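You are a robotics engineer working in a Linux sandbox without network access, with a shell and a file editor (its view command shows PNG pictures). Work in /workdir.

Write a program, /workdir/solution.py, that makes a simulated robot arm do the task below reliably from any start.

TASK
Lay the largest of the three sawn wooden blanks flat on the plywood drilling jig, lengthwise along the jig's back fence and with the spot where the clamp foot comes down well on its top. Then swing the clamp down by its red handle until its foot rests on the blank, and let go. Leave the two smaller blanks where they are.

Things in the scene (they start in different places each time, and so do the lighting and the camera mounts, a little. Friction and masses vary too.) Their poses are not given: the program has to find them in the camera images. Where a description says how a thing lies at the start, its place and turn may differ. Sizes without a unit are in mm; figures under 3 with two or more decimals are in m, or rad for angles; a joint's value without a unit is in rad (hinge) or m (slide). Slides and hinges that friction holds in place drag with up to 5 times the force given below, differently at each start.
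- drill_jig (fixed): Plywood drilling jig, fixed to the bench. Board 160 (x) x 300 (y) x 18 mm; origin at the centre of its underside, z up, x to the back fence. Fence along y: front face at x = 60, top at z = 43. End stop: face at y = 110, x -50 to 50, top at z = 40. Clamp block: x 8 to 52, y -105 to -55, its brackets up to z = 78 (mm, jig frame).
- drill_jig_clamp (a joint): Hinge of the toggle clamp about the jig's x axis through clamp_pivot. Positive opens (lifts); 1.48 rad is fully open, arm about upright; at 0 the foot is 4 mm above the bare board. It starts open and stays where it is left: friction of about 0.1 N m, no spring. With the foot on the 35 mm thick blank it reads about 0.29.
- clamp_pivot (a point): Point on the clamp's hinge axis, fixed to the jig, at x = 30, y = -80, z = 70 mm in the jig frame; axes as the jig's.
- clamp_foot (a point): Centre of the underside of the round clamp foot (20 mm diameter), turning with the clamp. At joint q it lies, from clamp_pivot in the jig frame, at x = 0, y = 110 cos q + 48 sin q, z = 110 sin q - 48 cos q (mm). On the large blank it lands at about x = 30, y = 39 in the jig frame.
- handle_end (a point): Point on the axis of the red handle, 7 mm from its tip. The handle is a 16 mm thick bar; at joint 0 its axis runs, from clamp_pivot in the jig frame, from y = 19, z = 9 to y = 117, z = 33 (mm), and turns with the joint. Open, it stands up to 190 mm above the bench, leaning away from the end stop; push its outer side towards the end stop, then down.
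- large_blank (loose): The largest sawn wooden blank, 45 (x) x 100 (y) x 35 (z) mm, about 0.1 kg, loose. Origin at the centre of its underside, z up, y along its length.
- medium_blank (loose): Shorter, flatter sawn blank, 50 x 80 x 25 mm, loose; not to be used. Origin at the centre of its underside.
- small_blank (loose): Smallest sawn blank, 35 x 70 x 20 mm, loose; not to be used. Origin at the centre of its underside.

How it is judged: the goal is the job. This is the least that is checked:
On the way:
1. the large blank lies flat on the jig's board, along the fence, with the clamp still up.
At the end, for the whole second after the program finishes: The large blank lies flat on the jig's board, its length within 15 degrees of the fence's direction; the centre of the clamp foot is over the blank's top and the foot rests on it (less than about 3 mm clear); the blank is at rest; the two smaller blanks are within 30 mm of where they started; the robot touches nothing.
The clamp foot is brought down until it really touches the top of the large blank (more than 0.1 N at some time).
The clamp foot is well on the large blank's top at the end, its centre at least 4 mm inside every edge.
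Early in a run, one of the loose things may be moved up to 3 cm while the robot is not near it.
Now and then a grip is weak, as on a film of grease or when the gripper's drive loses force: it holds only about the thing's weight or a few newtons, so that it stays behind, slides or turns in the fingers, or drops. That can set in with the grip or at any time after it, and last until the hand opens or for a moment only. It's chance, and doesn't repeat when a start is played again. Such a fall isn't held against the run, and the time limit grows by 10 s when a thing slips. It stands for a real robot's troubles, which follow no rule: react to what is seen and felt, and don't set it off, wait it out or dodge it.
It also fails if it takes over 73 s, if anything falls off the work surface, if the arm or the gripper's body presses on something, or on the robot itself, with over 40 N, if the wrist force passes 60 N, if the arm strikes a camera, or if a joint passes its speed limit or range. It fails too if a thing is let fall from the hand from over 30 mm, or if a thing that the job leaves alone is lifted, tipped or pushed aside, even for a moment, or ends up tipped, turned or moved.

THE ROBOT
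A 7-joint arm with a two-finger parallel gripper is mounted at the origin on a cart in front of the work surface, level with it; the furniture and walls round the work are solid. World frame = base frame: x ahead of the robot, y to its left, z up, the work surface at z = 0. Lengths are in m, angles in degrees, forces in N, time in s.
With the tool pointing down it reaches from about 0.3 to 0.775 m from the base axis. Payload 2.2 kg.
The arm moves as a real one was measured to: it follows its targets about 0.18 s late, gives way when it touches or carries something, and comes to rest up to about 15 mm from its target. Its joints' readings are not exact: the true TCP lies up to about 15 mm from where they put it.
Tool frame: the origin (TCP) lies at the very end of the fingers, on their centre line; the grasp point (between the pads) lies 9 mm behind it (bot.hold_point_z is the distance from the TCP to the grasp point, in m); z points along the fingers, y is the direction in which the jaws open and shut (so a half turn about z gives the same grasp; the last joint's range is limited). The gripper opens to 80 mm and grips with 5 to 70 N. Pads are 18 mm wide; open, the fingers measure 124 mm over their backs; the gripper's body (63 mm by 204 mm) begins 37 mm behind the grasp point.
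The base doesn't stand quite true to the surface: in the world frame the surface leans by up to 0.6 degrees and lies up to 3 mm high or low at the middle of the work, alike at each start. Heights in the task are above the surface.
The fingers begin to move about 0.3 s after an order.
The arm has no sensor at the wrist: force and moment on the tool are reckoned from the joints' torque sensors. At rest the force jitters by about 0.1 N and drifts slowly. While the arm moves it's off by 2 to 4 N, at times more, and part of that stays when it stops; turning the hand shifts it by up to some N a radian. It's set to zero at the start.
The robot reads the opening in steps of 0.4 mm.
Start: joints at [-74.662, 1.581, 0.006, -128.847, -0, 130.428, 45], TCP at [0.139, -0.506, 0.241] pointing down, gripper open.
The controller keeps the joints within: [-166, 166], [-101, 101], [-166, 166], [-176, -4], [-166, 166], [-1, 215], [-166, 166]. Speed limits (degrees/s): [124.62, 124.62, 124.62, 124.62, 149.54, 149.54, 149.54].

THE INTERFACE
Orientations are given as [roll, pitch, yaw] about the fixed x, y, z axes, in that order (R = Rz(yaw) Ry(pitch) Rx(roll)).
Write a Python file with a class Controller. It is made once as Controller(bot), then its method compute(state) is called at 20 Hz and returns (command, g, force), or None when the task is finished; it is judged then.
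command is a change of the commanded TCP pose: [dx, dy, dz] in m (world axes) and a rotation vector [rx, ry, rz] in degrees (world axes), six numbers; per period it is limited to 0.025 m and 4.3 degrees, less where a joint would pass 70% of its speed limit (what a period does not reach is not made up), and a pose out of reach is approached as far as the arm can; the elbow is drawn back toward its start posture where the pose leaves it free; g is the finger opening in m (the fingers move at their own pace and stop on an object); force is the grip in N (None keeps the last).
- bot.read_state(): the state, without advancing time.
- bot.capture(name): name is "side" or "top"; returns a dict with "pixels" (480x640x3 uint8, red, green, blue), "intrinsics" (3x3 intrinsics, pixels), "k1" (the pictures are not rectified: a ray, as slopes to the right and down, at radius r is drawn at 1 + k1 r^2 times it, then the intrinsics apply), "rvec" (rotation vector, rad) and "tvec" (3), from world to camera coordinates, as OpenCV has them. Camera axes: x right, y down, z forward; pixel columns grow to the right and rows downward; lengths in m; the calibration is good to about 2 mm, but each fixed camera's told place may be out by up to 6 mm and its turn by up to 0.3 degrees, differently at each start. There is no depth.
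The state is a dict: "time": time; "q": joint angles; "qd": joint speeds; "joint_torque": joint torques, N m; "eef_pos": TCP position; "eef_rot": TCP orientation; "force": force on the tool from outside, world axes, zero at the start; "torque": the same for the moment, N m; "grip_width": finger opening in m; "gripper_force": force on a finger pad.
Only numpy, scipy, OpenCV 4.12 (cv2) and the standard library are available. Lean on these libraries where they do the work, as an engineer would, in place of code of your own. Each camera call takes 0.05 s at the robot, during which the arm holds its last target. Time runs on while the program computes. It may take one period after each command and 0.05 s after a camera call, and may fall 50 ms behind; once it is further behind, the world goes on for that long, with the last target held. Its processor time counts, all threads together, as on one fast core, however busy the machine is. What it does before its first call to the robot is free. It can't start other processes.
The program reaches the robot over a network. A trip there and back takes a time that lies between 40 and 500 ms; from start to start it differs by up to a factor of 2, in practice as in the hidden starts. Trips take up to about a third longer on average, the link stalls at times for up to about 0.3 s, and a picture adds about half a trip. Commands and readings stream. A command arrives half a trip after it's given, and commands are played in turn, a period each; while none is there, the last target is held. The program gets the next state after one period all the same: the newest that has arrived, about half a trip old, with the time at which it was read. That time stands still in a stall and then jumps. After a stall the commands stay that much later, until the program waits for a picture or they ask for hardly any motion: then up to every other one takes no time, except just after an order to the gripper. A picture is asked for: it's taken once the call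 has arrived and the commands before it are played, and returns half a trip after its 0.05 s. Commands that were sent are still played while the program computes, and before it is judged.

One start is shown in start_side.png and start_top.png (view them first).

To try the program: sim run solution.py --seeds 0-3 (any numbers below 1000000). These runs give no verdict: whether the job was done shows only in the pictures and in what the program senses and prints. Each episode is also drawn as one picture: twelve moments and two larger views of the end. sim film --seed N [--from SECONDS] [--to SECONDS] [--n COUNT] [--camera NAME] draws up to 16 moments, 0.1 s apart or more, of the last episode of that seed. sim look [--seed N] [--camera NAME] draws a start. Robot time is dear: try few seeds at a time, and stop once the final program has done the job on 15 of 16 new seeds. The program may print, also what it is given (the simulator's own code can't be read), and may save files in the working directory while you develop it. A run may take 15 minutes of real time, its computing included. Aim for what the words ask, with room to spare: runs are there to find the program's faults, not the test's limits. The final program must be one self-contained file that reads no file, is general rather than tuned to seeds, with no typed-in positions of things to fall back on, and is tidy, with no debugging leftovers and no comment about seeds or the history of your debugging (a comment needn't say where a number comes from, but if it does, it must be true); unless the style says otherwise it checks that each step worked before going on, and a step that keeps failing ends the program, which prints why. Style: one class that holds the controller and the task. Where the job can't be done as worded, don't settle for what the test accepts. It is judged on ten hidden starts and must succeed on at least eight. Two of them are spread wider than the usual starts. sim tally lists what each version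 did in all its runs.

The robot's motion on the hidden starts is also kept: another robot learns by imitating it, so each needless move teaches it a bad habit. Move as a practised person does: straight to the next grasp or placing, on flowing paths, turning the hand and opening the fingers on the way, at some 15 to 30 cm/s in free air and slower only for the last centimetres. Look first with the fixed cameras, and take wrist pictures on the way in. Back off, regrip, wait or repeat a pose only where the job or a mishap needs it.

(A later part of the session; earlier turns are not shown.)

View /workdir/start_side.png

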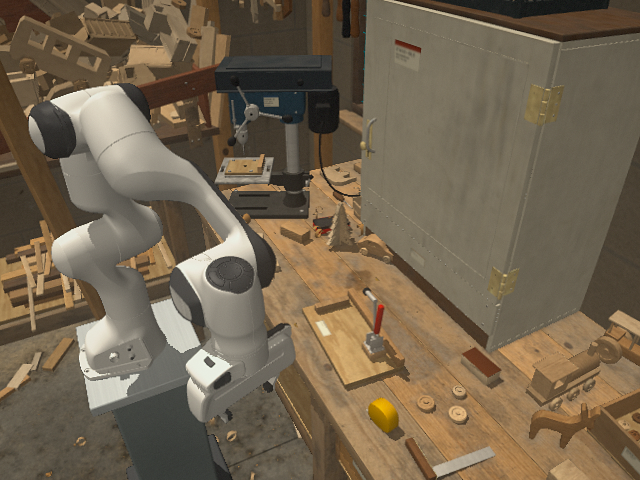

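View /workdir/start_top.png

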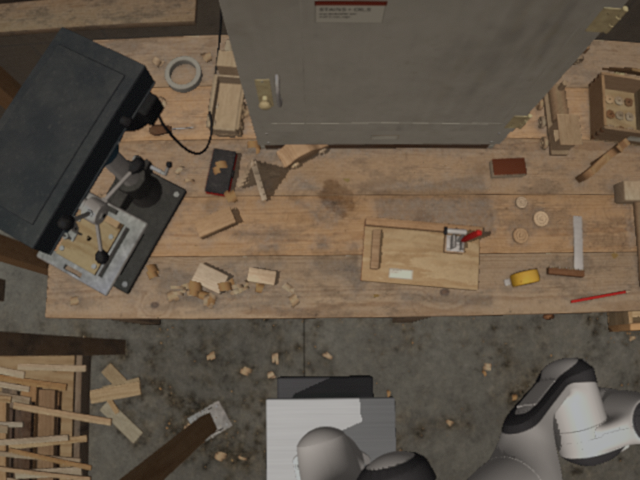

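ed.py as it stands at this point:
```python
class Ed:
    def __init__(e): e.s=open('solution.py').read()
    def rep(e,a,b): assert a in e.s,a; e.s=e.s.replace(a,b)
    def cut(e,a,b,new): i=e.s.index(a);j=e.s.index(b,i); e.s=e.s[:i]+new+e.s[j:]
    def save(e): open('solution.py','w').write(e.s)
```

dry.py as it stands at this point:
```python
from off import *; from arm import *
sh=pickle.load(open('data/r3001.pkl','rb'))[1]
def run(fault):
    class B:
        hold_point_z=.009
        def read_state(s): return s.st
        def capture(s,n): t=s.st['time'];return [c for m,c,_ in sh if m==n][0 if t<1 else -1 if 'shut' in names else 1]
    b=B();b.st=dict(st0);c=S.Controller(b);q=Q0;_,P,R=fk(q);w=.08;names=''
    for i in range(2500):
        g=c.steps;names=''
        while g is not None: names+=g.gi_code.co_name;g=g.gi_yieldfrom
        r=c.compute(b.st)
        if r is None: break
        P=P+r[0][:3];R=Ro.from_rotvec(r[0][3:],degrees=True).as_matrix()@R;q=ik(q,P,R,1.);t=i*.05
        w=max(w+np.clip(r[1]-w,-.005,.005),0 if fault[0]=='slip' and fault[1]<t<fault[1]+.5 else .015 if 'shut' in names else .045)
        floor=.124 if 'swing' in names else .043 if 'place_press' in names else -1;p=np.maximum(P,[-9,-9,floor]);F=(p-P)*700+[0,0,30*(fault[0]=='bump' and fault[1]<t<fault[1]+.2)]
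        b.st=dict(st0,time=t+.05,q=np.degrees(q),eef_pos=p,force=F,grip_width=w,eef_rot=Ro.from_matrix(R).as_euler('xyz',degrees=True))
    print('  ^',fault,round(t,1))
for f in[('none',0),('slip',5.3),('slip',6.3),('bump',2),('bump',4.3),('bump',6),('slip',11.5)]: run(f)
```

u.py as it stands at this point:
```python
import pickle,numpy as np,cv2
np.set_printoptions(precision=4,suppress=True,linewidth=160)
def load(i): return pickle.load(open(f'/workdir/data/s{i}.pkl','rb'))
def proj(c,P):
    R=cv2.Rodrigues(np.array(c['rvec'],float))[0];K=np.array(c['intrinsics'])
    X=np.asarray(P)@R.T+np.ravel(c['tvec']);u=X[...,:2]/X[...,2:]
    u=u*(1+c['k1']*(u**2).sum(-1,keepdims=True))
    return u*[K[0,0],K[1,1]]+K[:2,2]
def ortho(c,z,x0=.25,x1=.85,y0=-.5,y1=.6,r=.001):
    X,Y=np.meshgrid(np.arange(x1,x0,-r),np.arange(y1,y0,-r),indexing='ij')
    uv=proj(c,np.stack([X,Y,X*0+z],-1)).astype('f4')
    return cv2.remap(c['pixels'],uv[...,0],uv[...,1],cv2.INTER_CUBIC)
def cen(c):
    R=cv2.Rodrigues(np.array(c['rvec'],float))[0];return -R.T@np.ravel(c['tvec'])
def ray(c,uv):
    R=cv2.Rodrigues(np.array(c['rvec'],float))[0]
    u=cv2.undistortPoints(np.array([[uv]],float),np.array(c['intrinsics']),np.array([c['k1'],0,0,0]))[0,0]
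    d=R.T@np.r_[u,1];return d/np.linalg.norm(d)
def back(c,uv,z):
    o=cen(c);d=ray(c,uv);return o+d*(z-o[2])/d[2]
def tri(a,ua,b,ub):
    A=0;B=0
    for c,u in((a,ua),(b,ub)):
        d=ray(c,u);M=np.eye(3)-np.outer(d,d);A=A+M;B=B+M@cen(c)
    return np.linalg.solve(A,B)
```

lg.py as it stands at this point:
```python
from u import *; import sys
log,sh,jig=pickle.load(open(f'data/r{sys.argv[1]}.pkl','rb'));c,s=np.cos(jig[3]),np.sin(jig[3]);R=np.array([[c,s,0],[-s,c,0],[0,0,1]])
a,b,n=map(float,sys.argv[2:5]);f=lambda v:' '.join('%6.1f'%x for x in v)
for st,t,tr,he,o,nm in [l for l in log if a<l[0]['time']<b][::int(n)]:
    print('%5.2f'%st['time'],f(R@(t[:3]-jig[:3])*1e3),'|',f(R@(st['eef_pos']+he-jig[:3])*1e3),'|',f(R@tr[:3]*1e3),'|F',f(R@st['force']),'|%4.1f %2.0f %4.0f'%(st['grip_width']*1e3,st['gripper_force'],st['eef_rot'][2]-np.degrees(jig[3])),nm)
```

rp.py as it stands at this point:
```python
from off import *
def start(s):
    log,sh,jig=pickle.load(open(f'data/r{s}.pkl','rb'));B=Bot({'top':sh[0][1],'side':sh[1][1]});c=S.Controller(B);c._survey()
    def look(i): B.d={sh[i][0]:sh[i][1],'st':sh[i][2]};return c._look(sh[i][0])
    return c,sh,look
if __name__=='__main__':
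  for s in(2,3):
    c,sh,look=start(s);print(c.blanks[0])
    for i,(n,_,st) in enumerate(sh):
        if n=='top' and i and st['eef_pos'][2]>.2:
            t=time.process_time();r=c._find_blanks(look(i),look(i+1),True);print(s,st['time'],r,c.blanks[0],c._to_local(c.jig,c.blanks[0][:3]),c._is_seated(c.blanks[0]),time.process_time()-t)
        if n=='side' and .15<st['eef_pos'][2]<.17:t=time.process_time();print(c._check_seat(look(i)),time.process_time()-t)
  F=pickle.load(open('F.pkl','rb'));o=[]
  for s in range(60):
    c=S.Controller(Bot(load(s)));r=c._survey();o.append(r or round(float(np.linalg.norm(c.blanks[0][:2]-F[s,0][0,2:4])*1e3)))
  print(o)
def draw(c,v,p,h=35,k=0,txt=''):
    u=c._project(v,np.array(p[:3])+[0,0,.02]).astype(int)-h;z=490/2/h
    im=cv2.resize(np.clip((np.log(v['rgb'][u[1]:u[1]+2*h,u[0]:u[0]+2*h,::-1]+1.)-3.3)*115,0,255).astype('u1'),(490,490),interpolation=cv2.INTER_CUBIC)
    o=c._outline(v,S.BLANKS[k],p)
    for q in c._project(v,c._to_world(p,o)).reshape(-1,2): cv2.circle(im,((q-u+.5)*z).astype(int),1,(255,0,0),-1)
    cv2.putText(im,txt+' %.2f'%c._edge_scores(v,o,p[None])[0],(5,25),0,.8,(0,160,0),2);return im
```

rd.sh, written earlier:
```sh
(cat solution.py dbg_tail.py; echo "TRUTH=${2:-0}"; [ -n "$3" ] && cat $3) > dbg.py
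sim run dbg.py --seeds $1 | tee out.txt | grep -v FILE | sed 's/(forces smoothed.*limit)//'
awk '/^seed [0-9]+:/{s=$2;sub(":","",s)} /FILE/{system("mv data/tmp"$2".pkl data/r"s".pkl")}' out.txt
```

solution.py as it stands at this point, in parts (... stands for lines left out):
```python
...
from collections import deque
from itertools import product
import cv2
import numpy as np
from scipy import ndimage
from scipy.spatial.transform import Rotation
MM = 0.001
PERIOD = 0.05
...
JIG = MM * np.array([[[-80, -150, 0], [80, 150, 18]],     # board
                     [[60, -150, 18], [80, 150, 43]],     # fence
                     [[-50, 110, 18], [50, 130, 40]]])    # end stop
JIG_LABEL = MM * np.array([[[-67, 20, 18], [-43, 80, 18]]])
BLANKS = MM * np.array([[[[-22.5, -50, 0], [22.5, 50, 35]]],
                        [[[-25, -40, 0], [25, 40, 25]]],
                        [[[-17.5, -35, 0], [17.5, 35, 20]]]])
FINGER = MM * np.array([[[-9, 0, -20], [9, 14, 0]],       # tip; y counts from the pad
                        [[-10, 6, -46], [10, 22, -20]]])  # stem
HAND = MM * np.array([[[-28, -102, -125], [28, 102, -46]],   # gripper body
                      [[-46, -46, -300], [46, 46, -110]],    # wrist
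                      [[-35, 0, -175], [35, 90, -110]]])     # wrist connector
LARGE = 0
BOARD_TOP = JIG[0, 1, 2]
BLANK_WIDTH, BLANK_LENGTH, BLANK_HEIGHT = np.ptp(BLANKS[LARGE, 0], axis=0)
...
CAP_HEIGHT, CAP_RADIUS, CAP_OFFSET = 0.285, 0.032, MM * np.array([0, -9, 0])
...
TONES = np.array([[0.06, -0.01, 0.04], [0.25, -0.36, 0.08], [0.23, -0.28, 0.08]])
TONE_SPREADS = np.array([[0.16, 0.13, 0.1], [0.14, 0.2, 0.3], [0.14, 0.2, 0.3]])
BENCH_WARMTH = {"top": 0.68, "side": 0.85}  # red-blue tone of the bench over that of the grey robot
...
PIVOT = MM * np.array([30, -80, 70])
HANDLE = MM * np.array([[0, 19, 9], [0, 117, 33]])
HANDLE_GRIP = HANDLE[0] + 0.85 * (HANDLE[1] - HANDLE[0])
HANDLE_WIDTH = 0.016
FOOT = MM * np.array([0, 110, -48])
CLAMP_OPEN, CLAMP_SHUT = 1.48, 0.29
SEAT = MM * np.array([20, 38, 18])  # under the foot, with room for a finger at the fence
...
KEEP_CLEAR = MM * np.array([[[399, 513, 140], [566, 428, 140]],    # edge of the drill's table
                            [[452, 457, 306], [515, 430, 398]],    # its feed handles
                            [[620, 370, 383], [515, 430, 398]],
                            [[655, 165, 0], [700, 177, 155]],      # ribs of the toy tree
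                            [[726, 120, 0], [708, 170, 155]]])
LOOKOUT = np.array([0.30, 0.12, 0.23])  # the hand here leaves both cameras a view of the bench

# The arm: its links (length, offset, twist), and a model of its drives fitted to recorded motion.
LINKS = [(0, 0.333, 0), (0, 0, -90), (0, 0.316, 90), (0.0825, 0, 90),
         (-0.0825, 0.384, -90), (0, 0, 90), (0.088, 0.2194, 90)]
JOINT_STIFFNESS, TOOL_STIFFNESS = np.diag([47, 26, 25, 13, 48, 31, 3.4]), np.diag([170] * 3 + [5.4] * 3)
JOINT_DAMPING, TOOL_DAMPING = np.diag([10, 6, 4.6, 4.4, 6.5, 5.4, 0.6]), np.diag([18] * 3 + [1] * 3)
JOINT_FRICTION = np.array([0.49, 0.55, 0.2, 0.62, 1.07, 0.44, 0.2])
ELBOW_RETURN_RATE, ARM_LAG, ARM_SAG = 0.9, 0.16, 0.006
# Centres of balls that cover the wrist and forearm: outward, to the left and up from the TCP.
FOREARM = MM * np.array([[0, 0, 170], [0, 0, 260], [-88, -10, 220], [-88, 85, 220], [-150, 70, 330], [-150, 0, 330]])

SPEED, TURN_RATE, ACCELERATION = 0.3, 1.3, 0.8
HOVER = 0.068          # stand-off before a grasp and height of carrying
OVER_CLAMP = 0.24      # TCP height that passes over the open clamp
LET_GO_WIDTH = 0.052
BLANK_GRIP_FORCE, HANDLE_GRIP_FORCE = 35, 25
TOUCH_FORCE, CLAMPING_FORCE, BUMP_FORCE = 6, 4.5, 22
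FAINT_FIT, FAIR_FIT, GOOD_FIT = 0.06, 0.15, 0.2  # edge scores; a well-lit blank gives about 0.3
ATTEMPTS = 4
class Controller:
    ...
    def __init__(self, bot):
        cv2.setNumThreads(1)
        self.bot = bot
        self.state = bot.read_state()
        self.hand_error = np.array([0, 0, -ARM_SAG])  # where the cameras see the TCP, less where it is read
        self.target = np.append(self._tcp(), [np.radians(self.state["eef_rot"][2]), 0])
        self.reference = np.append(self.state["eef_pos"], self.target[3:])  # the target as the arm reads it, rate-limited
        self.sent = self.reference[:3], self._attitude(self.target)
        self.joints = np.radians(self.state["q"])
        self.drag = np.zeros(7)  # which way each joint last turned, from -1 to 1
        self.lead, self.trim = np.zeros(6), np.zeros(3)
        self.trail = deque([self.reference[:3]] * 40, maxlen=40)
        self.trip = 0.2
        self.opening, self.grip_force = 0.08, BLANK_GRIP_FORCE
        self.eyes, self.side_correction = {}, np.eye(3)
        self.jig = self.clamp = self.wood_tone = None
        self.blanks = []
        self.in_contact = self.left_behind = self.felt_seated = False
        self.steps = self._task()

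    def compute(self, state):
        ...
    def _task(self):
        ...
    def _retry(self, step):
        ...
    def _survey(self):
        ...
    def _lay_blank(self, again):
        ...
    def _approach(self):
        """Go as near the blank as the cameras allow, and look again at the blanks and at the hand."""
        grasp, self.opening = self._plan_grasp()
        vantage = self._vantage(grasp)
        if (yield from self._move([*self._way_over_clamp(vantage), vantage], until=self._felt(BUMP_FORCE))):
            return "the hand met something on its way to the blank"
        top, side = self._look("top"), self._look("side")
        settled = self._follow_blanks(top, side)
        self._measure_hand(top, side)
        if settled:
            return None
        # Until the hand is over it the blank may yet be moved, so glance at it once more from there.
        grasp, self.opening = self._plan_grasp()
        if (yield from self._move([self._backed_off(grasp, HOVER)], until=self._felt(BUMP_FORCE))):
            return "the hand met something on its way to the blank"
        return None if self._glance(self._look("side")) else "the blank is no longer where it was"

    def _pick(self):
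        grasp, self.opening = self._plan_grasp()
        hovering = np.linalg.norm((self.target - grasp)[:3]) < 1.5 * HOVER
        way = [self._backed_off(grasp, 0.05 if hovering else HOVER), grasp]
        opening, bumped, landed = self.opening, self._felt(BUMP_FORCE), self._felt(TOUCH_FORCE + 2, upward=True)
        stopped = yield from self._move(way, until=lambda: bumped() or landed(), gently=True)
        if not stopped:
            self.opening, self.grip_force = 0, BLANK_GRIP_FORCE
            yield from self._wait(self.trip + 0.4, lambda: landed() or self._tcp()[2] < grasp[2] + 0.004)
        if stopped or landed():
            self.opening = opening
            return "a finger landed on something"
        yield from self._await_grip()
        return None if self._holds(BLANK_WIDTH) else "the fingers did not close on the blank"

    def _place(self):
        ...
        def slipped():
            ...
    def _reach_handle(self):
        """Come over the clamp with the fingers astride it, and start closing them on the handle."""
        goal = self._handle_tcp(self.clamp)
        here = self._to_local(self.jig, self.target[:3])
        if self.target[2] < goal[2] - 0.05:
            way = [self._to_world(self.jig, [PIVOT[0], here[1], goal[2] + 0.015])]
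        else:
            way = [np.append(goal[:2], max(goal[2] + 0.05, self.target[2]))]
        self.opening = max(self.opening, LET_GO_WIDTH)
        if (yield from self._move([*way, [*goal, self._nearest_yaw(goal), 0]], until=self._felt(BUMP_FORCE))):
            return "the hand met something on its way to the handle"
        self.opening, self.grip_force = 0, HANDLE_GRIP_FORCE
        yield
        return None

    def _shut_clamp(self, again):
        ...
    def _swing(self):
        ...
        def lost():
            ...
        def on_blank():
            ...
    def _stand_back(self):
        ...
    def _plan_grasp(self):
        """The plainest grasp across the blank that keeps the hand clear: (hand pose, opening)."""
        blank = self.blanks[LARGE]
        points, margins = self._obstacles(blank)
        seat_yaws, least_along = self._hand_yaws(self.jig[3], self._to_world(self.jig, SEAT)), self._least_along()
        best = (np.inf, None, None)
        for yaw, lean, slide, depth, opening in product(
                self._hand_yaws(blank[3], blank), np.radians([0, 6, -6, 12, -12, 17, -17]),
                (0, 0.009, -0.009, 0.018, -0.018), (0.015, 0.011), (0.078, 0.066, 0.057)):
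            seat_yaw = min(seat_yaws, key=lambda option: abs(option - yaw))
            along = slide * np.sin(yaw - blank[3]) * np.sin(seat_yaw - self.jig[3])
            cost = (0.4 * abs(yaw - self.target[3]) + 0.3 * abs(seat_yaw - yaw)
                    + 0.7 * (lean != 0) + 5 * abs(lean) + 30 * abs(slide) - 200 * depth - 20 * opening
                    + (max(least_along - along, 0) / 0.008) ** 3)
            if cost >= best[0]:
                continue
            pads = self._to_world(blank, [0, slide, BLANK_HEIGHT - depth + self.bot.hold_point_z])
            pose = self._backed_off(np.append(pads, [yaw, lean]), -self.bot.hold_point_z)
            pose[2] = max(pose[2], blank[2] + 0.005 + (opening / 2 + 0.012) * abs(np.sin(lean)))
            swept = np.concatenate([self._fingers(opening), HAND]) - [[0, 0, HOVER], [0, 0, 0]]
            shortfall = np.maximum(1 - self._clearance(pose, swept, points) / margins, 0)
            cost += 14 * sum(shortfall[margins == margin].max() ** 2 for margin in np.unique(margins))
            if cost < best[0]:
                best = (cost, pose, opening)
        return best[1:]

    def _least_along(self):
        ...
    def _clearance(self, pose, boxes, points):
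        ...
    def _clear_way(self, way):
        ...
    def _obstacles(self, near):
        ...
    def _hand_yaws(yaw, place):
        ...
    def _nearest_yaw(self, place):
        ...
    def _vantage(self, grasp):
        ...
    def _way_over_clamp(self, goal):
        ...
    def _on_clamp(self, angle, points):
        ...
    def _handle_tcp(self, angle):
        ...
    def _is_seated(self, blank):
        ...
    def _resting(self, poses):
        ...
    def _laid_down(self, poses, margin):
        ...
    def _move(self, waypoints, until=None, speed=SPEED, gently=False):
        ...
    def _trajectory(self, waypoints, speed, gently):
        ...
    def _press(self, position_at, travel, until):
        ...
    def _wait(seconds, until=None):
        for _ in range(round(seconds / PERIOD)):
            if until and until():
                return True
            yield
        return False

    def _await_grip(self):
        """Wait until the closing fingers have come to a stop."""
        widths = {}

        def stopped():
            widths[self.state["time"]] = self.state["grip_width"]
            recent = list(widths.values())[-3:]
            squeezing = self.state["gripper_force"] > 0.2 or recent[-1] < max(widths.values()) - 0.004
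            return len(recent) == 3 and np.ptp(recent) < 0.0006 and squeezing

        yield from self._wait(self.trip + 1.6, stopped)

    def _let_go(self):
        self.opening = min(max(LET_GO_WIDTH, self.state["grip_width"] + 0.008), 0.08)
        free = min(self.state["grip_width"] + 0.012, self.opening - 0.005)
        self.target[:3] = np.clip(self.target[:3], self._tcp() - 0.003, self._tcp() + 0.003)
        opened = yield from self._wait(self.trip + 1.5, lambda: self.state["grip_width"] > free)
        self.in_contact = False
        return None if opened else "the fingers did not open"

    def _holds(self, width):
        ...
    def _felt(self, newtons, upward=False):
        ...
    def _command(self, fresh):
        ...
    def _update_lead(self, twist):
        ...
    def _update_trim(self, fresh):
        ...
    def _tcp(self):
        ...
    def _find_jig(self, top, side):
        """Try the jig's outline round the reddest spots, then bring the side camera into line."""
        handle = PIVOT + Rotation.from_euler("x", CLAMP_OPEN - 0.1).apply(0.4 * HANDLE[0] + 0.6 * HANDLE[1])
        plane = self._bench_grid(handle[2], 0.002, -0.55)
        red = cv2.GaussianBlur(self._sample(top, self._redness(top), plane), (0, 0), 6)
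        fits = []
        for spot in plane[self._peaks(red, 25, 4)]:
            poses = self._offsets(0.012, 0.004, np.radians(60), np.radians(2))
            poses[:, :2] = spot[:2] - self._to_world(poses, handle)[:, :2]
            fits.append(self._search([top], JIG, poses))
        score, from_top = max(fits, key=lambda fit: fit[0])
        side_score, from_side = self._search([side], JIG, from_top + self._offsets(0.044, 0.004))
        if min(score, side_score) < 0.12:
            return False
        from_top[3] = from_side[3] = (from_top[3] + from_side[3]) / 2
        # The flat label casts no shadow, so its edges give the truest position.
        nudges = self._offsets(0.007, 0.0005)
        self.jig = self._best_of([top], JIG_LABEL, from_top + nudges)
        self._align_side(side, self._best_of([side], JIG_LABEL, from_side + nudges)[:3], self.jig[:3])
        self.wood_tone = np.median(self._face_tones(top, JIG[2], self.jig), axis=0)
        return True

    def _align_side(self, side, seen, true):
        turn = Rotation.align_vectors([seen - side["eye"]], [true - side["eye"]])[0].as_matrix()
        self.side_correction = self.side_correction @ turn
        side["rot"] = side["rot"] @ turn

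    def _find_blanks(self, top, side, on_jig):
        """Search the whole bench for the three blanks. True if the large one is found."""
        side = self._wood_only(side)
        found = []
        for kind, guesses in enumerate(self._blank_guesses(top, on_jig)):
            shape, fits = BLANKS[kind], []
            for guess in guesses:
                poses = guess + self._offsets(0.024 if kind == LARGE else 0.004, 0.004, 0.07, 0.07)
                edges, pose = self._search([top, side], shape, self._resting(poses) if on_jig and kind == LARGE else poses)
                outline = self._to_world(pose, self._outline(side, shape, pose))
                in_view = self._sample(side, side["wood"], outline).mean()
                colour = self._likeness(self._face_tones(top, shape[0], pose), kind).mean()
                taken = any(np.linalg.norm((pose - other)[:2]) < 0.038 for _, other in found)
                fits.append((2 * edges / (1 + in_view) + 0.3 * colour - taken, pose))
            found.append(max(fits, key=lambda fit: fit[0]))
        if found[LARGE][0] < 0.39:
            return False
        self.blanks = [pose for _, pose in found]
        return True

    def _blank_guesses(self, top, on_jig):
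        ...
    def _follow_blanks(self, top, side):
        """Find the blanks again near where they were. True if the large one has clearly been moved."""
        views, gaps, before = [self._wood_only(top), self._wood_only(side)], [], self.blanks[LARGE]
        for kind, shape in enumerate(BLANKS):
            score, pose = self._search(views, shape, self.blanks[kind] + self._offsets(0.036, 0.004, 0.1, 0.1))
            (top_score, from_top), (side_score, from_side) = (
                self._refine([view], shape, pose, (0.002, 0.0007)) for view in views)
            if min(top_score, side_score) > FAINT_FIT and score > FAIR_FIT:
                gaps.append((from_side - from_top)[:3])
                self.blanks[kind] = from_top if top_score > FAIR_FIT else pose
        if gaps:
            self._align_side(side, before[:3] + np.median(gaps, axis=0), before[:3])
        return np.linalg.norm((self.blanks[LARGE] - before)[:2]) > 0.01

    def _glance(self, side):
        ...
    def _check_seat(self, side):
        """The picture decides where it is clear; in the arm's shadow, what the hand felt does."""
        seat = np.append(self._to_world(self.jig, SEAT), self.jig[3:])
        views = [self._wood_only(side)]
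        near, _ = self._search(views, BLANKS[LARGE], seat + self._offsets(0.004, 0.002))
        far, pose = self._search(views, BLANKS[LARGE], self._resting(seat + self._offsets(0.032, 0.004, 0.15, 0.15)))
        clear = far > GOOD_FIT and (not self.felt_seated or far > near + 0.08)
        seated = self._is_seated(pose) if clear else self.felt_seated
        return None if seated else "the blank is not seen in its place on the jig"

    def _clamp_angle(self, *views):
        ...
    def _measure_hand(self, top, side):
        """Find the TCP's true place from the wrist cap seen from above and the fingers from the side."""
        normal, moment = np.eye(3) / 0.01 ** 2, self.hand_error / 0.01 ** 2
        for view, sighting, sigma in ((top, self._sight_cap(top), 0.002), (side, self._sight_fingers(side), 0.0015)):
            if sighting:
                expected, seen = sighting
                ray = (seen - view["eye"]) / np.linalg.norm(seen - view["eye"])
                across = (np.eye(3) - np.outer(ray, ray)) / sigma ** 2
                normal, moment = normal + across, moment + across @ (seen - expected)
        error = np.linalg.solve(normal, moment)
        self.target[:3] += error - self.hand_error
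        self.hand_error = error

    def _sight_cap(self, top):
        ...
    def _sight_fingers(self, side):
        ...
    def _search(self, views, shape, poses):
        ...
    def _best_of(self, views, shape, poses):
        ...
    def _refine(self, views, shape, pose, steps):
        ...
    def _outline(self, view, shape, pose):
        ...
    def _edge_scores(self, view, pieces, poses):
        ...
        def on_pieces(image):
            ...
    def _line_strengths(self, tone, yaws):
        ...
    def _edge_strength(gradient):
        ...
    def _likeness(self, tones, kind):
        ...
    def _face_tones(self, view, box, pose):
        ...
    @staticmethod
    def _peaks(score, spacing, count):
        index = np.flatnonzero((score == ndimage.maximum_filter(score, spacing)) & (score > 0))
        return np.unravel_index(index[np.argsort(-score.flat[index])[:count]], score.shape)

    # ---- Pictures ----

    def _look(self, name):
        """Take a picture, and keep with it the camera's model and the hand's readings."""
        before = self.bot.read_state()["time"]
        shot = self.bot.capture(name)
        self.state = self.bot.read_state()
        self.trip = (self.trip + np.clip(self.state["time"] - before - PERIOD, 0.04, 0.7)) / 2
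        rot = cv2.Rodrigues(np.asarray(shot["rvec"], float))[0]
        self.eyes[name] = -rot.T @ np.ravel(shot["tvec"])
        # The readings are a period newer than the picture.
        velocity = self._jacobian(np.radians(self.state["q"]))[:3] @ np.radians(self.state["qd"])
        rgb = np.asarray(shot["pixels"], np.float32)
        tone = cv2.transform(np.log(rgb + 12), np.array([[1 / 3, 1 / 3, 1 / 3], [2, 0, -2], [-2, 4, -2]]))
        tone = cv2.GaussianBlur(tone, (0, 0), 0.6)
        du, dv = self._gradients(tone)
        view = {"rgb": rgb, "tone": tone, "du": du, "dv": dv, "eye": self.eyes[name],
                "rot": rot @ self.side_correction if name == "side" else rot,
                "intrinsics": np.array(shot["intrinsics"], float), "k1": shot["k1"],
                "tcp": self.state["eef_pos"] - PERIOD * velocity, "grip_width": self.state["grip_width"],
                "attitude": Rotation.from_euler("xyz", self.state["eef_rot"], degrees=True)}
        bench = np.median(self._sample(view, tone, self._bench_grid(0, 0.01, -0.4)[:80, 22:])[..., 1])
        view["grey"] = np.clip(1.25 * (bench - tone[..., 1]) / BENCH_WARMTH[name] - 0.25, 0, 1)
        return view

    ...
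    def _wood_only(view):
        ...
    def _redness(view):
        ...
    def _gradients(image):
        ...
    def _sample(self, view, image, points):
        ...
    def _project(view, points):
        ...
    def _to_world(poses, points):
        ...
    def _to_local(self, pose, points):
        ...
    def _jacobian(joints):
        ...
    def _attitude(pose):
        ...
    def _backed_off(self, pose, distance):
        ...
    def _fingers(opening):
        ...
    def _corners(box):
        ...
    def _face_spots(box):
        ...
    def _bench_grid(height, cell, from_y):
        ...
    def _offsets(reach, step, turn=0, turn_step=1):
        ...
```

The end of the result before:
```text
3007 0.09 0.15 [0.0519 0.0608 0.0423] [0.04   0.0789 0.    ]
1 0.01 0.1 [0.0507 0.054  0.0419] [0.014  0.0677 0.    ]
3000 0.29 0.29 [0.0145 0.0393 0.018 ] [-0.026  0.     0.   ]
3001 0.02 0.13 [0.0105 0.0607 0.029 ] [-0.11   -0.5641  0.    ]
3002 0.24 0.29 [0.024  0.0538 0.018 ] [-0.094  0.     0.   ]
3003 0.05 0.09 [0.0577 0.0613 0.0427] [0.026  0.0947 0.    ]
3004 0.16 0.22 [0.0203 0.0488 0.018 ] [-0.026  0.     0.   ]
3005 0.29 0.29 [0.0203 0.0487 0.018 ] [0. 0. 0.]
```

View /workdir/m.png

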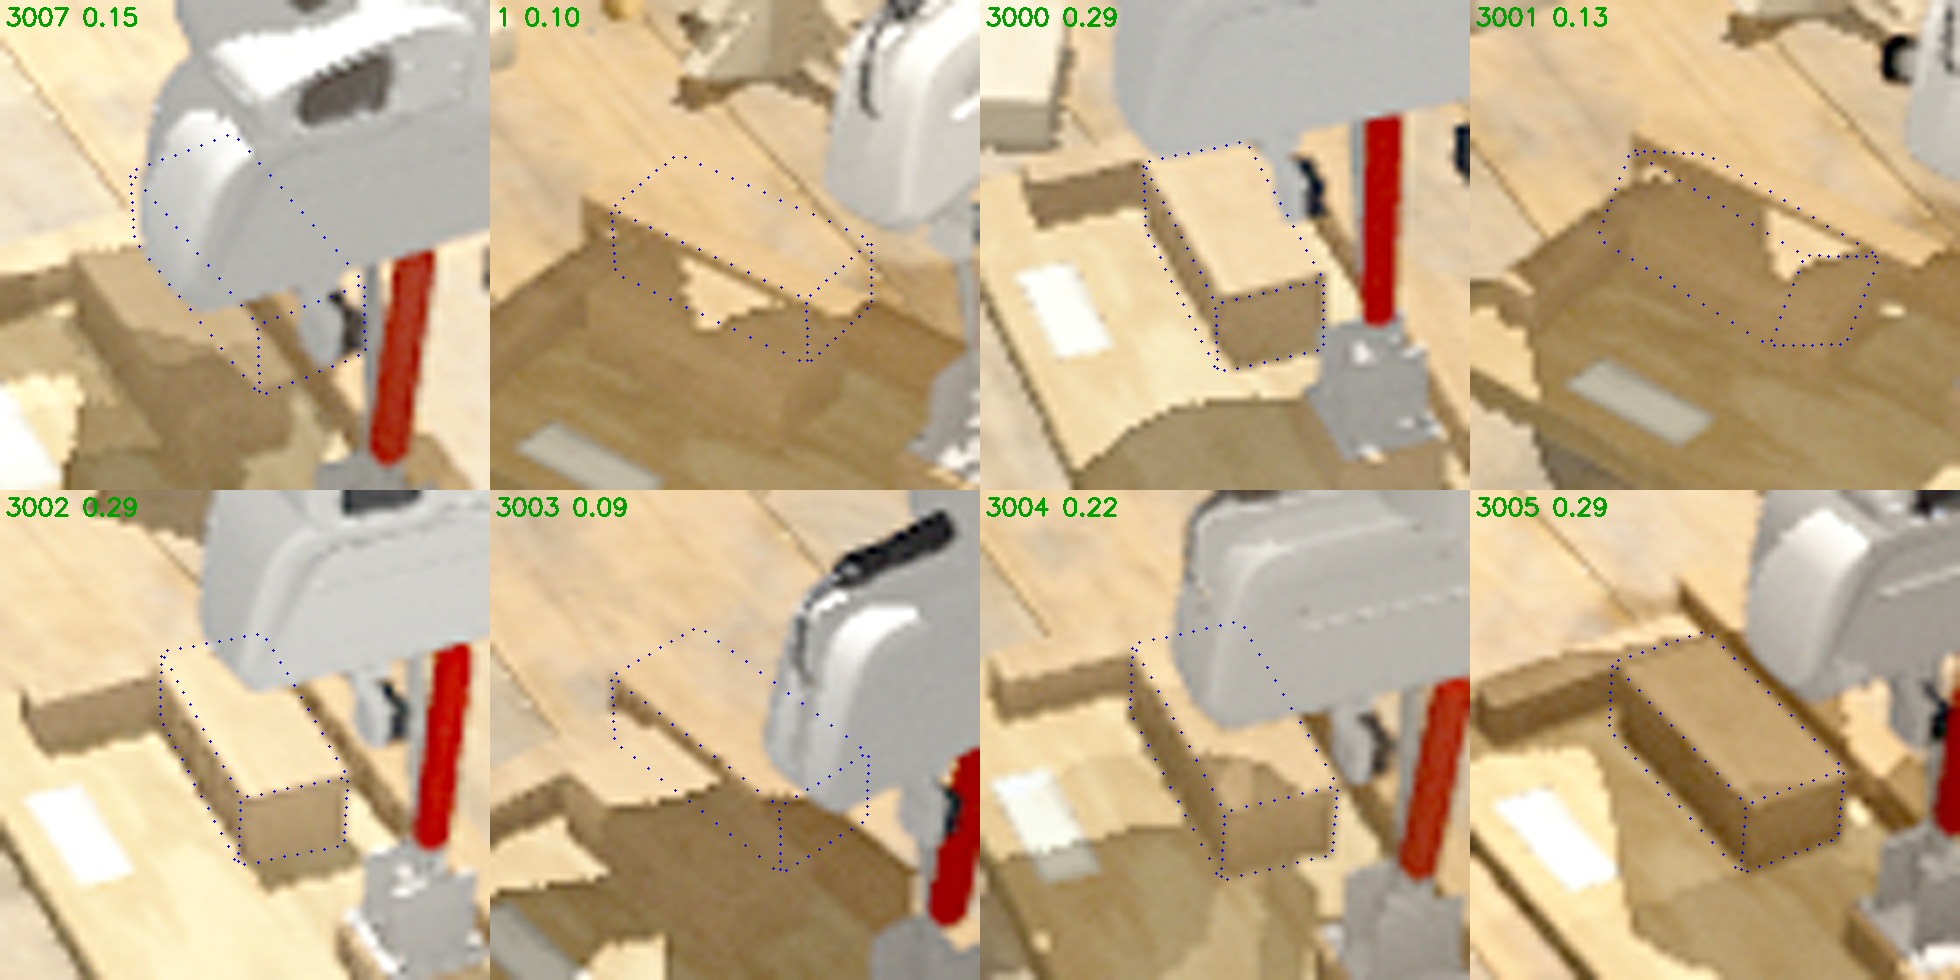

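```bash
cd /workdir; python3 - <<'E'
from ed import Ed
e=Ed()
e.cut("    def _await_grip","    def _let_go",'''    def _close(self, force):
        self.closing_from, self.opening, self.grip_force = self.state["grip_width"], 0, force

    def _await_grip(self):
        """Wait until the closing fingers have moved and come to a stop."""
        widths = {}

        def stopped():
            widths[self.state["time"]] = self.state["grip_width"]
            firm = self.state["gripper_force"] > self.grip_force / 2
            recent = list(widths.values())[-3 if firm else -8:]
            return len(recent) >= 3 and np.ptp(recent) < 0.0006 and recent[-1] < self.closing_from - 0.003

        yield from self._wait(self.trip + 1.8, stopped)

''')
e.rep("self.opening, self.grip_force = 0, BLANK_GRIP_FORCE","self._close(BLANK_GRIP_FORCE)")
e.rep("self.opening, self.grip_force = 0, HANDLE_GRIP_FORCE","self._close(HANDLE_GRIP_FORCE)")
e.rep("self.opening, self.grip_force = 0.08, BLANK_GRIP_FORCE","self.opening = self.closing_from = 0.08\n        self.grip_force = BLANK_GRIP_FORCE")
e.rep("        self.eyes, self.side_correction = {}, np.eye(3)\n",'''        self.eyes = {}
        # Turns of the side camera that make it agree with the top one, at either place of work.
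        self.side_turns = {"jig": np.eye(3), "blanks": np.eye(3)}
''')
e.cut("    def _align_side","    def _find_blanks",'''    def _align_side(self, side, seen, true, places):
        turn = Rotation.align_vectors([seen - side["eye"]], [true - side["eye"]])[0].as_matrix()
        side["rot"] = side["rot"] @ turn
        for place in places:
            self.side_turns[place] = self.side_turns[place] @ turn

''')
e.rep("        self._align_side(side, self._best_of([side], JIG_LABEL, from_side + nudges)[:3], self.jig[:3])",'''        from_side = self._best_of([side], JIG_LABEL, from_side + nudges)
        self._align_side(side, from_side[:3], self.jig[:3], ["jig", "blanks"])''')
e.rep("axis=0), before[:3])",'axis=0), before[:3], ["blanks"])')
e.rep('self._glance(self._look("side"))','self._glance(self._look("side", "blanks"))')
e.rep("def _look(self, name):",'def _look(self, name, place="jig"):');e.rep("rot @ self.side_correction","rot @ self.side_turns[place]")
e.rep("near, _ = self._search(views, BLANKS[LARGE], seat + self._offsets(0.004, 0.002))","near, _ = self._search(views, BLANKS[LARGE], seat + self._offsets(0.008, 0.002))")
e.rep("seat = np.append(self._to_world(self.jig, SEAT), self.jig[3:])","seat = np.append(self._to_world(self.jig, SEAT + [0, 0.007, 0]), self.jig[3:])")
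e.rep("ELBOW_RETURN_RATE, ARM_LAG, ARM_SAG = 0.9, 0.16, 0.006","ELBOW_RETURN_RATE, ARM_LAG = 0.9, 0.16\nSAG, SAG_PER_REACH = 0.004, 0.018  # how far the TCP hangs below its reading")
e.rep("-ARM_SAG","-SAG")
e.rep("        normal, moment = np.eye(3) / 0.01 ** 2, self.hand_error / 0.01 ** 2\n","        normal = np.diag(np.array([0.01, 0.01, 0.004]) ** -2)\n        moment = normal @ [*self.hand_error[:2], -SAG]\n")
e.rep("        self.target[:3] += error",'        error[2] -= SAG_PER_REACH * (np.linalg.norm(self.blanks[LARGE][:2]) - np.linalg.norm(side["tcp"][:2]))\n        self.target[:3] += error')
e.rep("(0.015, 0.011)","(0.016, 0.012)")
e.save()
E
OMP_NUM_THREADS=1 python3 dry.py | grep -c Done && bash rd.sh 49,7,39,20,28 1
```

```text
7
seed 49: ran (28.03 s, 1.07 s of it while the program computed)
  peaks : {'wrist_N': 13.54, 'joint_speed': 0.6}
  printed:
    angle 1.43
    grasp [456.2 387.3  19.9] [ 8.5 17. ] 0.078
    follow True ['0.28', '0.34'] [[0, 21, 0], [1, 0, 2], [1, 0, 1]] cap/fing True True
    hand [-3.4  2.5 -3.6] trip 0.13
    grasp [456.2 408.7  19.4] [ 8.4 17. ] 0.066
    letgo 11.0 [21.7 59.8 44.5] he [-3.4  2.5 -3.6] F [-2.8  2.1 11.5] 0.04901
    13.3 s: the blank is not seen in its place on the jig
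    letgo 13.3 [ 26.8 -95.7 163.8] he [-3.4  2.5 -3.6] F [-0.1  1.   1.1] 0.056927
    angle 1.44
    letgo 22.5 [ 31.5   7.  116.2] he [-1.4  3.  -3.6] F [-4.  -2.5  5.5] 0.01508
    angle 0.29
    end 23.925
    truth 0.30 [18.5 39.1 18. ] 0.7
    truth 0.32 [16.7 40.1 18. ] -2.3
    Done: the large blank is clamped.
seed 7: ran (21.12 s, 0.64 s of it while the program computed)
  peaks : {'wrist_N': 15.74, 'joint_speed': 0.37}
  printed:
    angle 1.40
    grasp [628.1 105.6  19.9] [-67.7  17. ] 0.078
    follow False ['0.20', '0.01'] [[0, 0, 0], [0, 0, 0], [0, -1, 0]] cap/fing True True
    hand [-4.2  6.8 -5. ] trip 0.20
    grasp [628.1 105.6  19.9] [-67.7  17. ] 0.078
    grasp [607.6 105.5  19. ] [-72.3   0. ] 0.078
    letgo 10.6 [20.  42.8 35.8] he [-4.2  6.8 -5. ] F [-0.7  0.3  2.9] 0.044863
    letgo 15.5 [ 32.6   7.1 117.3] he [ 2.1  6.8 -5. ] F [-2.8 -5.8 10. ] 0.01508
    angle 0.24
    end 17.05
    truth 0.22 [17.6 51.4 18. ] 1.5
    truth 0.37 [22.3 43.3 18. ] 0.0
    Done: the large blank is clamped.
seed 39: ran (29.4 s, 1.77 s of it while the program computed)
  peaks : {'wrist_N': 7.77, 'joint_speed': 0.71}
  printed:
    angle 1.46
    grasp [431.9 248.   19.2] [  2.5 -12. ] 0.078
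    follow False ['0.33', '0.35'] [[0, 1, 0], [0, 1, 0], [-1, 1, -1]] cap/fing True True
    hand [-1.6  3.7 -6.4] trip 0.14
    grasp [431.9 248.6  19.2] [  2.4 -12. ] 0.078
    grasp [431.8 220.4  19. ] [2.4 0. ] 0.078
    6.8 s: a finger landed on something
    angle 1.46
    grasp [433.1 216.5  19.9] [  2.3 -17. ] 0.078
    12.7 s: the fingers did not close on the blank
    letgo 12.7 [-103.5  275.8   37.6] he [-1.6  3.7 -6.4] F [ 0.5 -1.2 -0.7] 0.000377
    angle 1.46
    grasp [436.2 213.   19.9] [ 11.2 -17. ] 0.078
    19.1 s: the fingers did not close on the blank
    letgo 19.1 [-89.1 278.3  35.1] he [-1.6  3.7 -6.4] F [-1.2 -0.9  4. ] 0.000377
    angle 1.46
    grasp [445. 208.  19.] [42.  0.] 0.078
    25.4 s: the fingers did not close on the blank
    end 25.375
    letgo 25.4 [-76.1 276.9  31.3] he [-1.6  3.7 -6.4] F [-1.8 -1.3  0.3] 0.000377
    truth 0.04 [31.2 17.4 18. ] 0.0
    truth 0.12 [14.9 19.5 18. ] 1.5
    Stopped: the fingers did not close on the blank, after 4 attempts.
seed 20: ran (41.34 s, 1.83 s of it while the program computed)
  peaks : {'wrist_N': 17.4, 'joint_speed': 0.7}
  printed:
    angle 1.31
    grasp [456.  213.2  19. ] [2.8 0. ] 0.078
    follow True ['0.31', '0.13'] [[-1, -23, 0], [1, 0, 0], [1, 1, 2]] cap/fing True True
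    hand [ -5.8   0.9 -10.4] trip 0.18
    grasp [455.5 188.1  19.2] [  2.8 -12. ] 0.078
    letgo 9.5 [ 1.9 62.5 45.4] he [ -5.8   0.9 -10.4] F [-2.7  0.9 19.9] 0.046371
    11.8 s: the blank is not seen in its place on the jig
    letgo 11.8 [ 13.3 -87.  167. ] he [ -5.8   0.9 -10.4] F [0.9 1.  2.5] 0.054288
    angle 1.31
    grasp [ 498.6 -125.    37.9] [-73.5  17. ] 0.078
    19.0 s: the fingers did not close on the blank
    letgo 19.0 [-8.6 39.3 50.5] he [ -5.8   0.9 -10.4] F [-1.3  1.2  6.8] 0.021112
    angle 1.31
    grasp [ 517.  -126.2   37.9] [-77.2  17. ] 0.078
    26.0 s: the fingers did not close on the blank
    letgo 26.0 [ 9.1 35.8 50.8] he [ -5.8   0.9 -10.4] F [-1.3  0.5  5.2] 0.021489
    angle 1.31
    letgo 35.5 [ 32.6  10.4 115.8] he [ -3.6   1.3 -10.4] F [-3.3 -2.6 20.3] 0.01508
    angle 0.28
    end 37.3833
    truth 0.14 [23.7 47.2 18. ] -3.1
    truth 0.17 [21.4 20.4 18. ] -3.0
    Done: the large blank is clamped.
seed 28: ran (20.02 s, 0.54 s of it while the program computed)
  peaks : {'wrist_N': 13.36, 'joint_speed': 0.61}
  printed:
    angle 1.42
    grasp [633.7 120.6  19. ] [11.2  0. ] 0.078
    follow False ['0.29', '0.33'] [[-1, 0, -1], [0, 0, 0], [-1, -1, 1]] cap/fing True True
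    hand [-3.2 12.6 -7.9] trip 0.14
    grasp [633.  120.6  19. ] [10.4  0. ] 0.078
    grasp [615.7 136.3  19. ] [8.9 0. ] 0.078
    letgo 10.0 [19.  42.6 37.9] he [-3.2 12.6 -7.9] F [-1.9  1.4  4.2] 0.044863
    letgo 14.6 [ 32.3   8.1 116.7] he [-1.9 12.4 -7.9] F [-1.3 -3.7  8.7] 0.01508
    angle 0.25
    end 16.0583
    truth 0.25 [16.6 49.7 18. ] 1.5
    truth 0.28 [17.9 49.8 18. ] 2.3
    Done: the large blank is clamped.
seed 7 drawn, picture: /workdir/pics/film_34_7.png
seed 20 drawn, picture: /workdir/pics/film_34_20.png
seed 28 drawn, picture: /workdir/pics/film_34_28.png
seed 39 drawn, picture: /workdir/pics/film_34_39.png
seed 49 drawn, picture: /workdir/pics/film_34_49.png
5 run
```

```bash
cd /workdir; for s in 39 20 49; do cp data/r$s.pkl data/r30$s.pkl; done; python3 -c "
from u import *
for s in (39,20,49,28,3003,3005):
    log=pickle.load(open(f'data/r{s}.pkl','rb'))[0];Q=np.array([l[0]['qd'] for l in log]);i=(abs(Q)/([124]*4+[149]*3)).max(1).argmax();print(s,log[i][0]['time'],Q[i].round(),abs(np.array([l[0]['q'] for l in log])).max(0).round())
"; python3 lg.py 39 3.8 7.2 3; python3 lg.py 39 11.3 12.8 4;  python3 lg.py 49 10 11.8 2; OMP_NUM_THREADS=1 python3 -c "
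from rp import *
r=[]
for s in(3039,3020):
  c,sh,look=start(s)
  for i in [i for i,(n,_,st) in enumerate(sh) if n=='top' and i and st['eef_pos'][2]>.2][:2]:
    c._find_blanks(look(i),look(i+1),True);print(np.array(c.blanks));r.append(np.vstack([draw(c,look(j),c.blanks[0],42) for j in(i,i+1)]))
cv2.imwrite('m.png',np.hstack(r))"
```

View /workdir/m.png

```text
39 4.9667 [  10.   50.  -18.   41. -106.  -23.   55.] [ 75.  51.  54. 172.  34. 169. 105.]
20 4.975 [   5.   54.  -12.   52. -104.  -26.   50.] [ 75.  45.  44. 169.  61. 180. 128.]
49 5.6417 [-39.  39.  16.  19.  21.  25. -89.] [ 75.  41.  47. 166.  25. 162. 128.]
28 8.5167 [-29.  -7.   6. -16.  -0.   8. -91.] [ 75.  40.  26. 164.  13. 153.  62.]
3003 8.3417 [-32.  -7.   3. -16.  -0.   8. -93.] [ 75.  37.  33. 165.  15. 157.  83.]
3005 9.2833 [  0.  71.   1.  41. -18.  27.  16.] [ 75.  42.  42. 164.  21. 156. 146.]
 4.22 -200.2  260.7  116.5 | -206.2  259.1  115.7 |   -0.0   -0.2    0.1 |F   -2.0   -0.2    0.5 |78.0  0  -18 _approach_move
 4.37 -180.3  272.2  112.4 | -206.1  259.3  115.8 |    0.3   -0.8    0.7 |F   -2.0   -0.7    0.3 |78.0  0  -18 _approach_move
 4.52 -146.2  292.0  105.2 | -201.4  261.0  115.7 |    0.9   -1.1    0.9 |F   -3.0   -0.5    0.4 |78.0  0  -18 _approach_move
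 4.66 -108.4  313.9   97.3 | -186.4  266.6  113.1 |    0.7   -0.8    0.9 |F   -1.9   -0.0   -0.4 |78.0  0  -17 _approach_move
 4.82  -77.5  331.8   90.8 | -164.9  280.8  107.4 |    0.5   -0.6    0.8 |F   -0.7    1.2    0.3 |78.0  0  -14 _approach_move
 4.97  -61.2  341.2   87.4 | -144.4  298.5  103.6 |    0.5   -0.6    0.8 |F   -3.4    0.4    0.7 |78.0  0  -11 _approach_move
 5.12  -54.4  345.2   86.0 | -120.4  311.3  100.5 |    0.6   -0.7    0.7 |F   -1.4    0.4   -1.2 |78.0  0   -8 _approach_move
 5.46  -53.3  340.5   83.6 |  -97.4  322.0   93.2 |    0.6   -0.7    0.8 |F   -0.9   -0.6   -0.7 |78.0  0   -7 _pick_move
 5.60  -53.8  322.1   76.2 |  -96.5  323.3   93.3 |    1.0   -0.7    0.8 |F   -1.2   -0.4   -0.0 |78.0  0   -7 _pick_move
 5.76  -54.2  309.4   66.2 |  -97.3  320.8   91.6 |    2.1    0.4    0.3 |F   -0.8    1.4    0.6 |78.0  0   -7 _pick_move
 5.91  -54.3  304.3   53.8 | -100.6  309.9   86.1 |    3.1    1.5   -0.3 |F   -0.1    1.8    0.0 |78.0  0   -7 _pick_move
 6.06  -54.4  303.6   41.1 |  -99.9  293.1   77.6 |    3.9    2.4   -1.3 |F   -1.5    1.2   -0.4 |78.0  0   -7 _pick_move
 6.21  -54.4  303.6   31.8 |  -95.6  280.6   66.7 |    4.8    3.3   -2.3 |F   -0.8    0.3    0.5 |78.0  0   -8 _pick_move
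 6.36  -54.4  303.6   25.1 |  -94.4  279.4   52.4 |    5.7    4.2   -3.2 |F   -1.3    1.0    1.2 |78.0  0   -8 _pick_move
 6.51  -54.4  303.6   20.3 |  -95.7  283.2   40.3 |    6.8    5.2   -3.6 |F   -1.6    0.8    1.4 |78.0  0   -8 _pick_move
 6.66  -54.4  303.6   19.0 |  -95.6  285.4   32.1 |    8.0    6.3   -3.8 |F   -0.4    1.4    2.1 |78.0  0   -8 _pick_wait
 6.81  -54.4  303.6   25.0 |  -93.0  287.0   29.5 |    8.9    7.2   -3.8 |F   -0.9    1.3    6.0 |78.0  2   -8 _stand_back_move
 6.95  -54.4  303.6   48.8 |  -92.4  287.7   29.5 |    8.8    7.2   -3.4 |F   -0.7    1.2    4.6 |78.0  1   -8 _stand_back_move
 7.11  -56.8  301.9   85.7 |  -93.5  287.8   30.9 |    8.0    6.7   -2.9 |F   -0.6    1.2    0.2 |72.0  0   -7 _stand_back_move
11.35  -53.2  299.7   19.9 | -103.5  273.5   41.7 |    6.2    5.6   -1.4 |F   -1.8    2.5    4.1 |78.0  2   -7 _pick_wait
11.55  -53.2  299.7   19.9 | -102.5  273.8   41.7 |    7.6    6.9   -2.7 |F   -0.7    2.5    0.9 |72.0  1   -7 _pick_wait
11.75  -53.2  299.7   19.9 | -103.2  273.0   40.4 |    9.1    8.2   -4.1 |F   -0.7    2.0   -0.0 |52.4  0   -7 _pick_await_grip_wait
11.95  -53.2  299.7   19.9 | -103.6  273.0   39.3 |   10.5    9.5   -5.4 |F   -0.5    2.1   -0.2 |32.4  0   -7 _pick_await_grip_wait
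12.15  -53.2  299.7   19.9 | -103.7  273.8   38.7 |   11.9   10.8   -6.8 |F   -0.3    1.6   -0.0 |12.4  0   -7 _pick_await_grip_wait
12.35  -53.2  299.7   19.9 | -103.7  274.6   38.3 |   13.3   12.1   -8.1 |F   -0.4    1.0   -0.6 | 0.4  0   -7 _pick_await_grip_wait
12.55  -53.2  299.7   19.9 | -103.7  275.3   37.9 |   14.7   13.4   -9.5 |F   -0.9    1.5   -0.8 | 0.4  0   -7 _pick_await_grip_wait
12.75 -100.4  278.7   34.6 | -103.4  276.0   37.6 |   12.9   11.8   -8.7 |F   -0.3    1.4   -0.8 | 0.4  0   -7 _stand_back_let_go_let_go_wait
10.04   20.0   57.6   45.4 |   17.3   57.1   67.8 |    0.4    1.0   -0.6 |F    2.7    1.0    0.7 |49.0 33  -91 _place_move
10.14   20.0   57.6   41.5 |   17.0   57.6   58.3 |    0.9    1.3   -0.7 |F    2.3    0.7    0.4 |49.0 33  -91 _place_move
10.24   20.0   57.6   38.4 |   17.2   59.4   50.1 |    1.3    1.2   -0.6 |F    2.7    0.1    0.7 |49.0 33  -91 _place_move
10.34   20.0   57.6   36.9 |   17.9   60.7   44.7 |    1.5    1.0   -0.6 |F    1.0    1.7    7.3 |49.0 33  -91 _place_press
10.44   20.0   57.6   34.4 |   19.2   60.3   44.9 |    1.5    1.0   -0.6 |F    1.1    1.8    5.0 |49.0 33  -91 _place_press
10.54   20.0   57.6   31.9 |   19.8   60.2   44.9 |    1.5    1.0   -0.6 |F    0.7    2.2    6.0 |49.0 33  -91 _place_press
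10.64   20.0   57.6   29.4 |   19.9   60.2   44.8 |    1.4    1.0   -0.6 |F    0.0    1.9    7.3 |49.0 33  -91 _place_press
10.75   20.0   57.6   26.9 |   20.2   60.2   44.7 |    1.4    0.9   -0.6 |F    0.1    1.9    8.3 |49.0 33  -91 _place_press
10.84   20.0   57.6   24.4 |   20.7   60.1   44.7 |    1.4    0.9   -0.6 |F   -0.4    2.3    9.9 |49.0 34  -91 _place_press
10.94   20.0   57.6   21.9 |   21.4   59.9   44.6 |    1.4    0.9   -0.6 |F    0.0    1.6   10.9 |49.0 34  -91 _place_press
11.04   19.7   59.8   41.5 |   21.9   59.7   44.5 |    1.2    0.8   -0.5 |F   -0.7    1.9   12.0 |49.0 34  -91 _place_let_go_let_go_wait
11.13   19.7   59.8   41.5 |   22.4   59.6   44.4 |    1.2    0.8   -0.5 |F   -1.1    2.2   13.4 |49.0 34  -91 _place_let_go_let_go_wait
11.24   19.7   59.8   41.5 |   22.5   59.5   44.7 |    1.2    0.8   -0.5 |F    1.9    0.3    4.3 |49.0 34  -91 _place_let_go_let_go_wait
11.35   19.7   59.8   41.5 |   22.2   60.1   44.9 |    1.2    0.8   -0.5 |F    1.3    0.3    2.6 |49.0 33  -91 _place_let_go_let_go_wait
11.44   19.7   59.8   41.5 |   21.8   60.6   44.8 |    1.2    0.8   -0.5 |F   -4.9    0.9    7.0 |50.9  4  -91 _place_let_go_let_go_wait
11.53   20.1   59.8   47.2 |   19.1   60.6   44.1 |    1.2    0.6   -1.1 |F    0.9    0.6    1.5 |56.2  0  -91 _reach_handle_move
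11.64   21.1   59.8   60.5 |   18.6   61.2   43.5 |    1.3    0.3   -1.3 |F    1.6    0.3    0.4 |56.9  0  -91 _reach_handle_move
11.73   22.6   59.8   81.3 |   18.6   61.5   43.4 |    1.3    0.0   -1.2 |F    1.4    0.3    0.8 |56.9  0  -91 _reach_handle_move
[[0.433  0.2191 0.     1.6108 0.     0.    ]
 [0.5595 0.2323 0.     0.4714 0.     0.    ]
 [0.432  0.1625 0.     0.0329 0.     0.    ]]
[[0.4357 0.2155 0.     1.7662 0.     0.    ]
 [0.5595 0.2323 0.     0.4714 0.     0.    ]
 [0.4345 0.1556 0.     0.1794 0.     0.    ]]
[[ 0.5012 -0.143   0.018   0.2882  0.      0.    ]
 [ 0.582   0.1862  0.      2.9647  0.      0.    ]
 [ 0.4482  0.1012  0.      0.3989  0.      0.    ]]
[[ 0.5185 -0.1443  0.018   0.2234  0.      0.    ]
 [ 0.582   0.1862  0.      2.9647  0.      0.    ]
 [ 0.4482  0.1012  0.      0.3989  0.      0.    ]]
```

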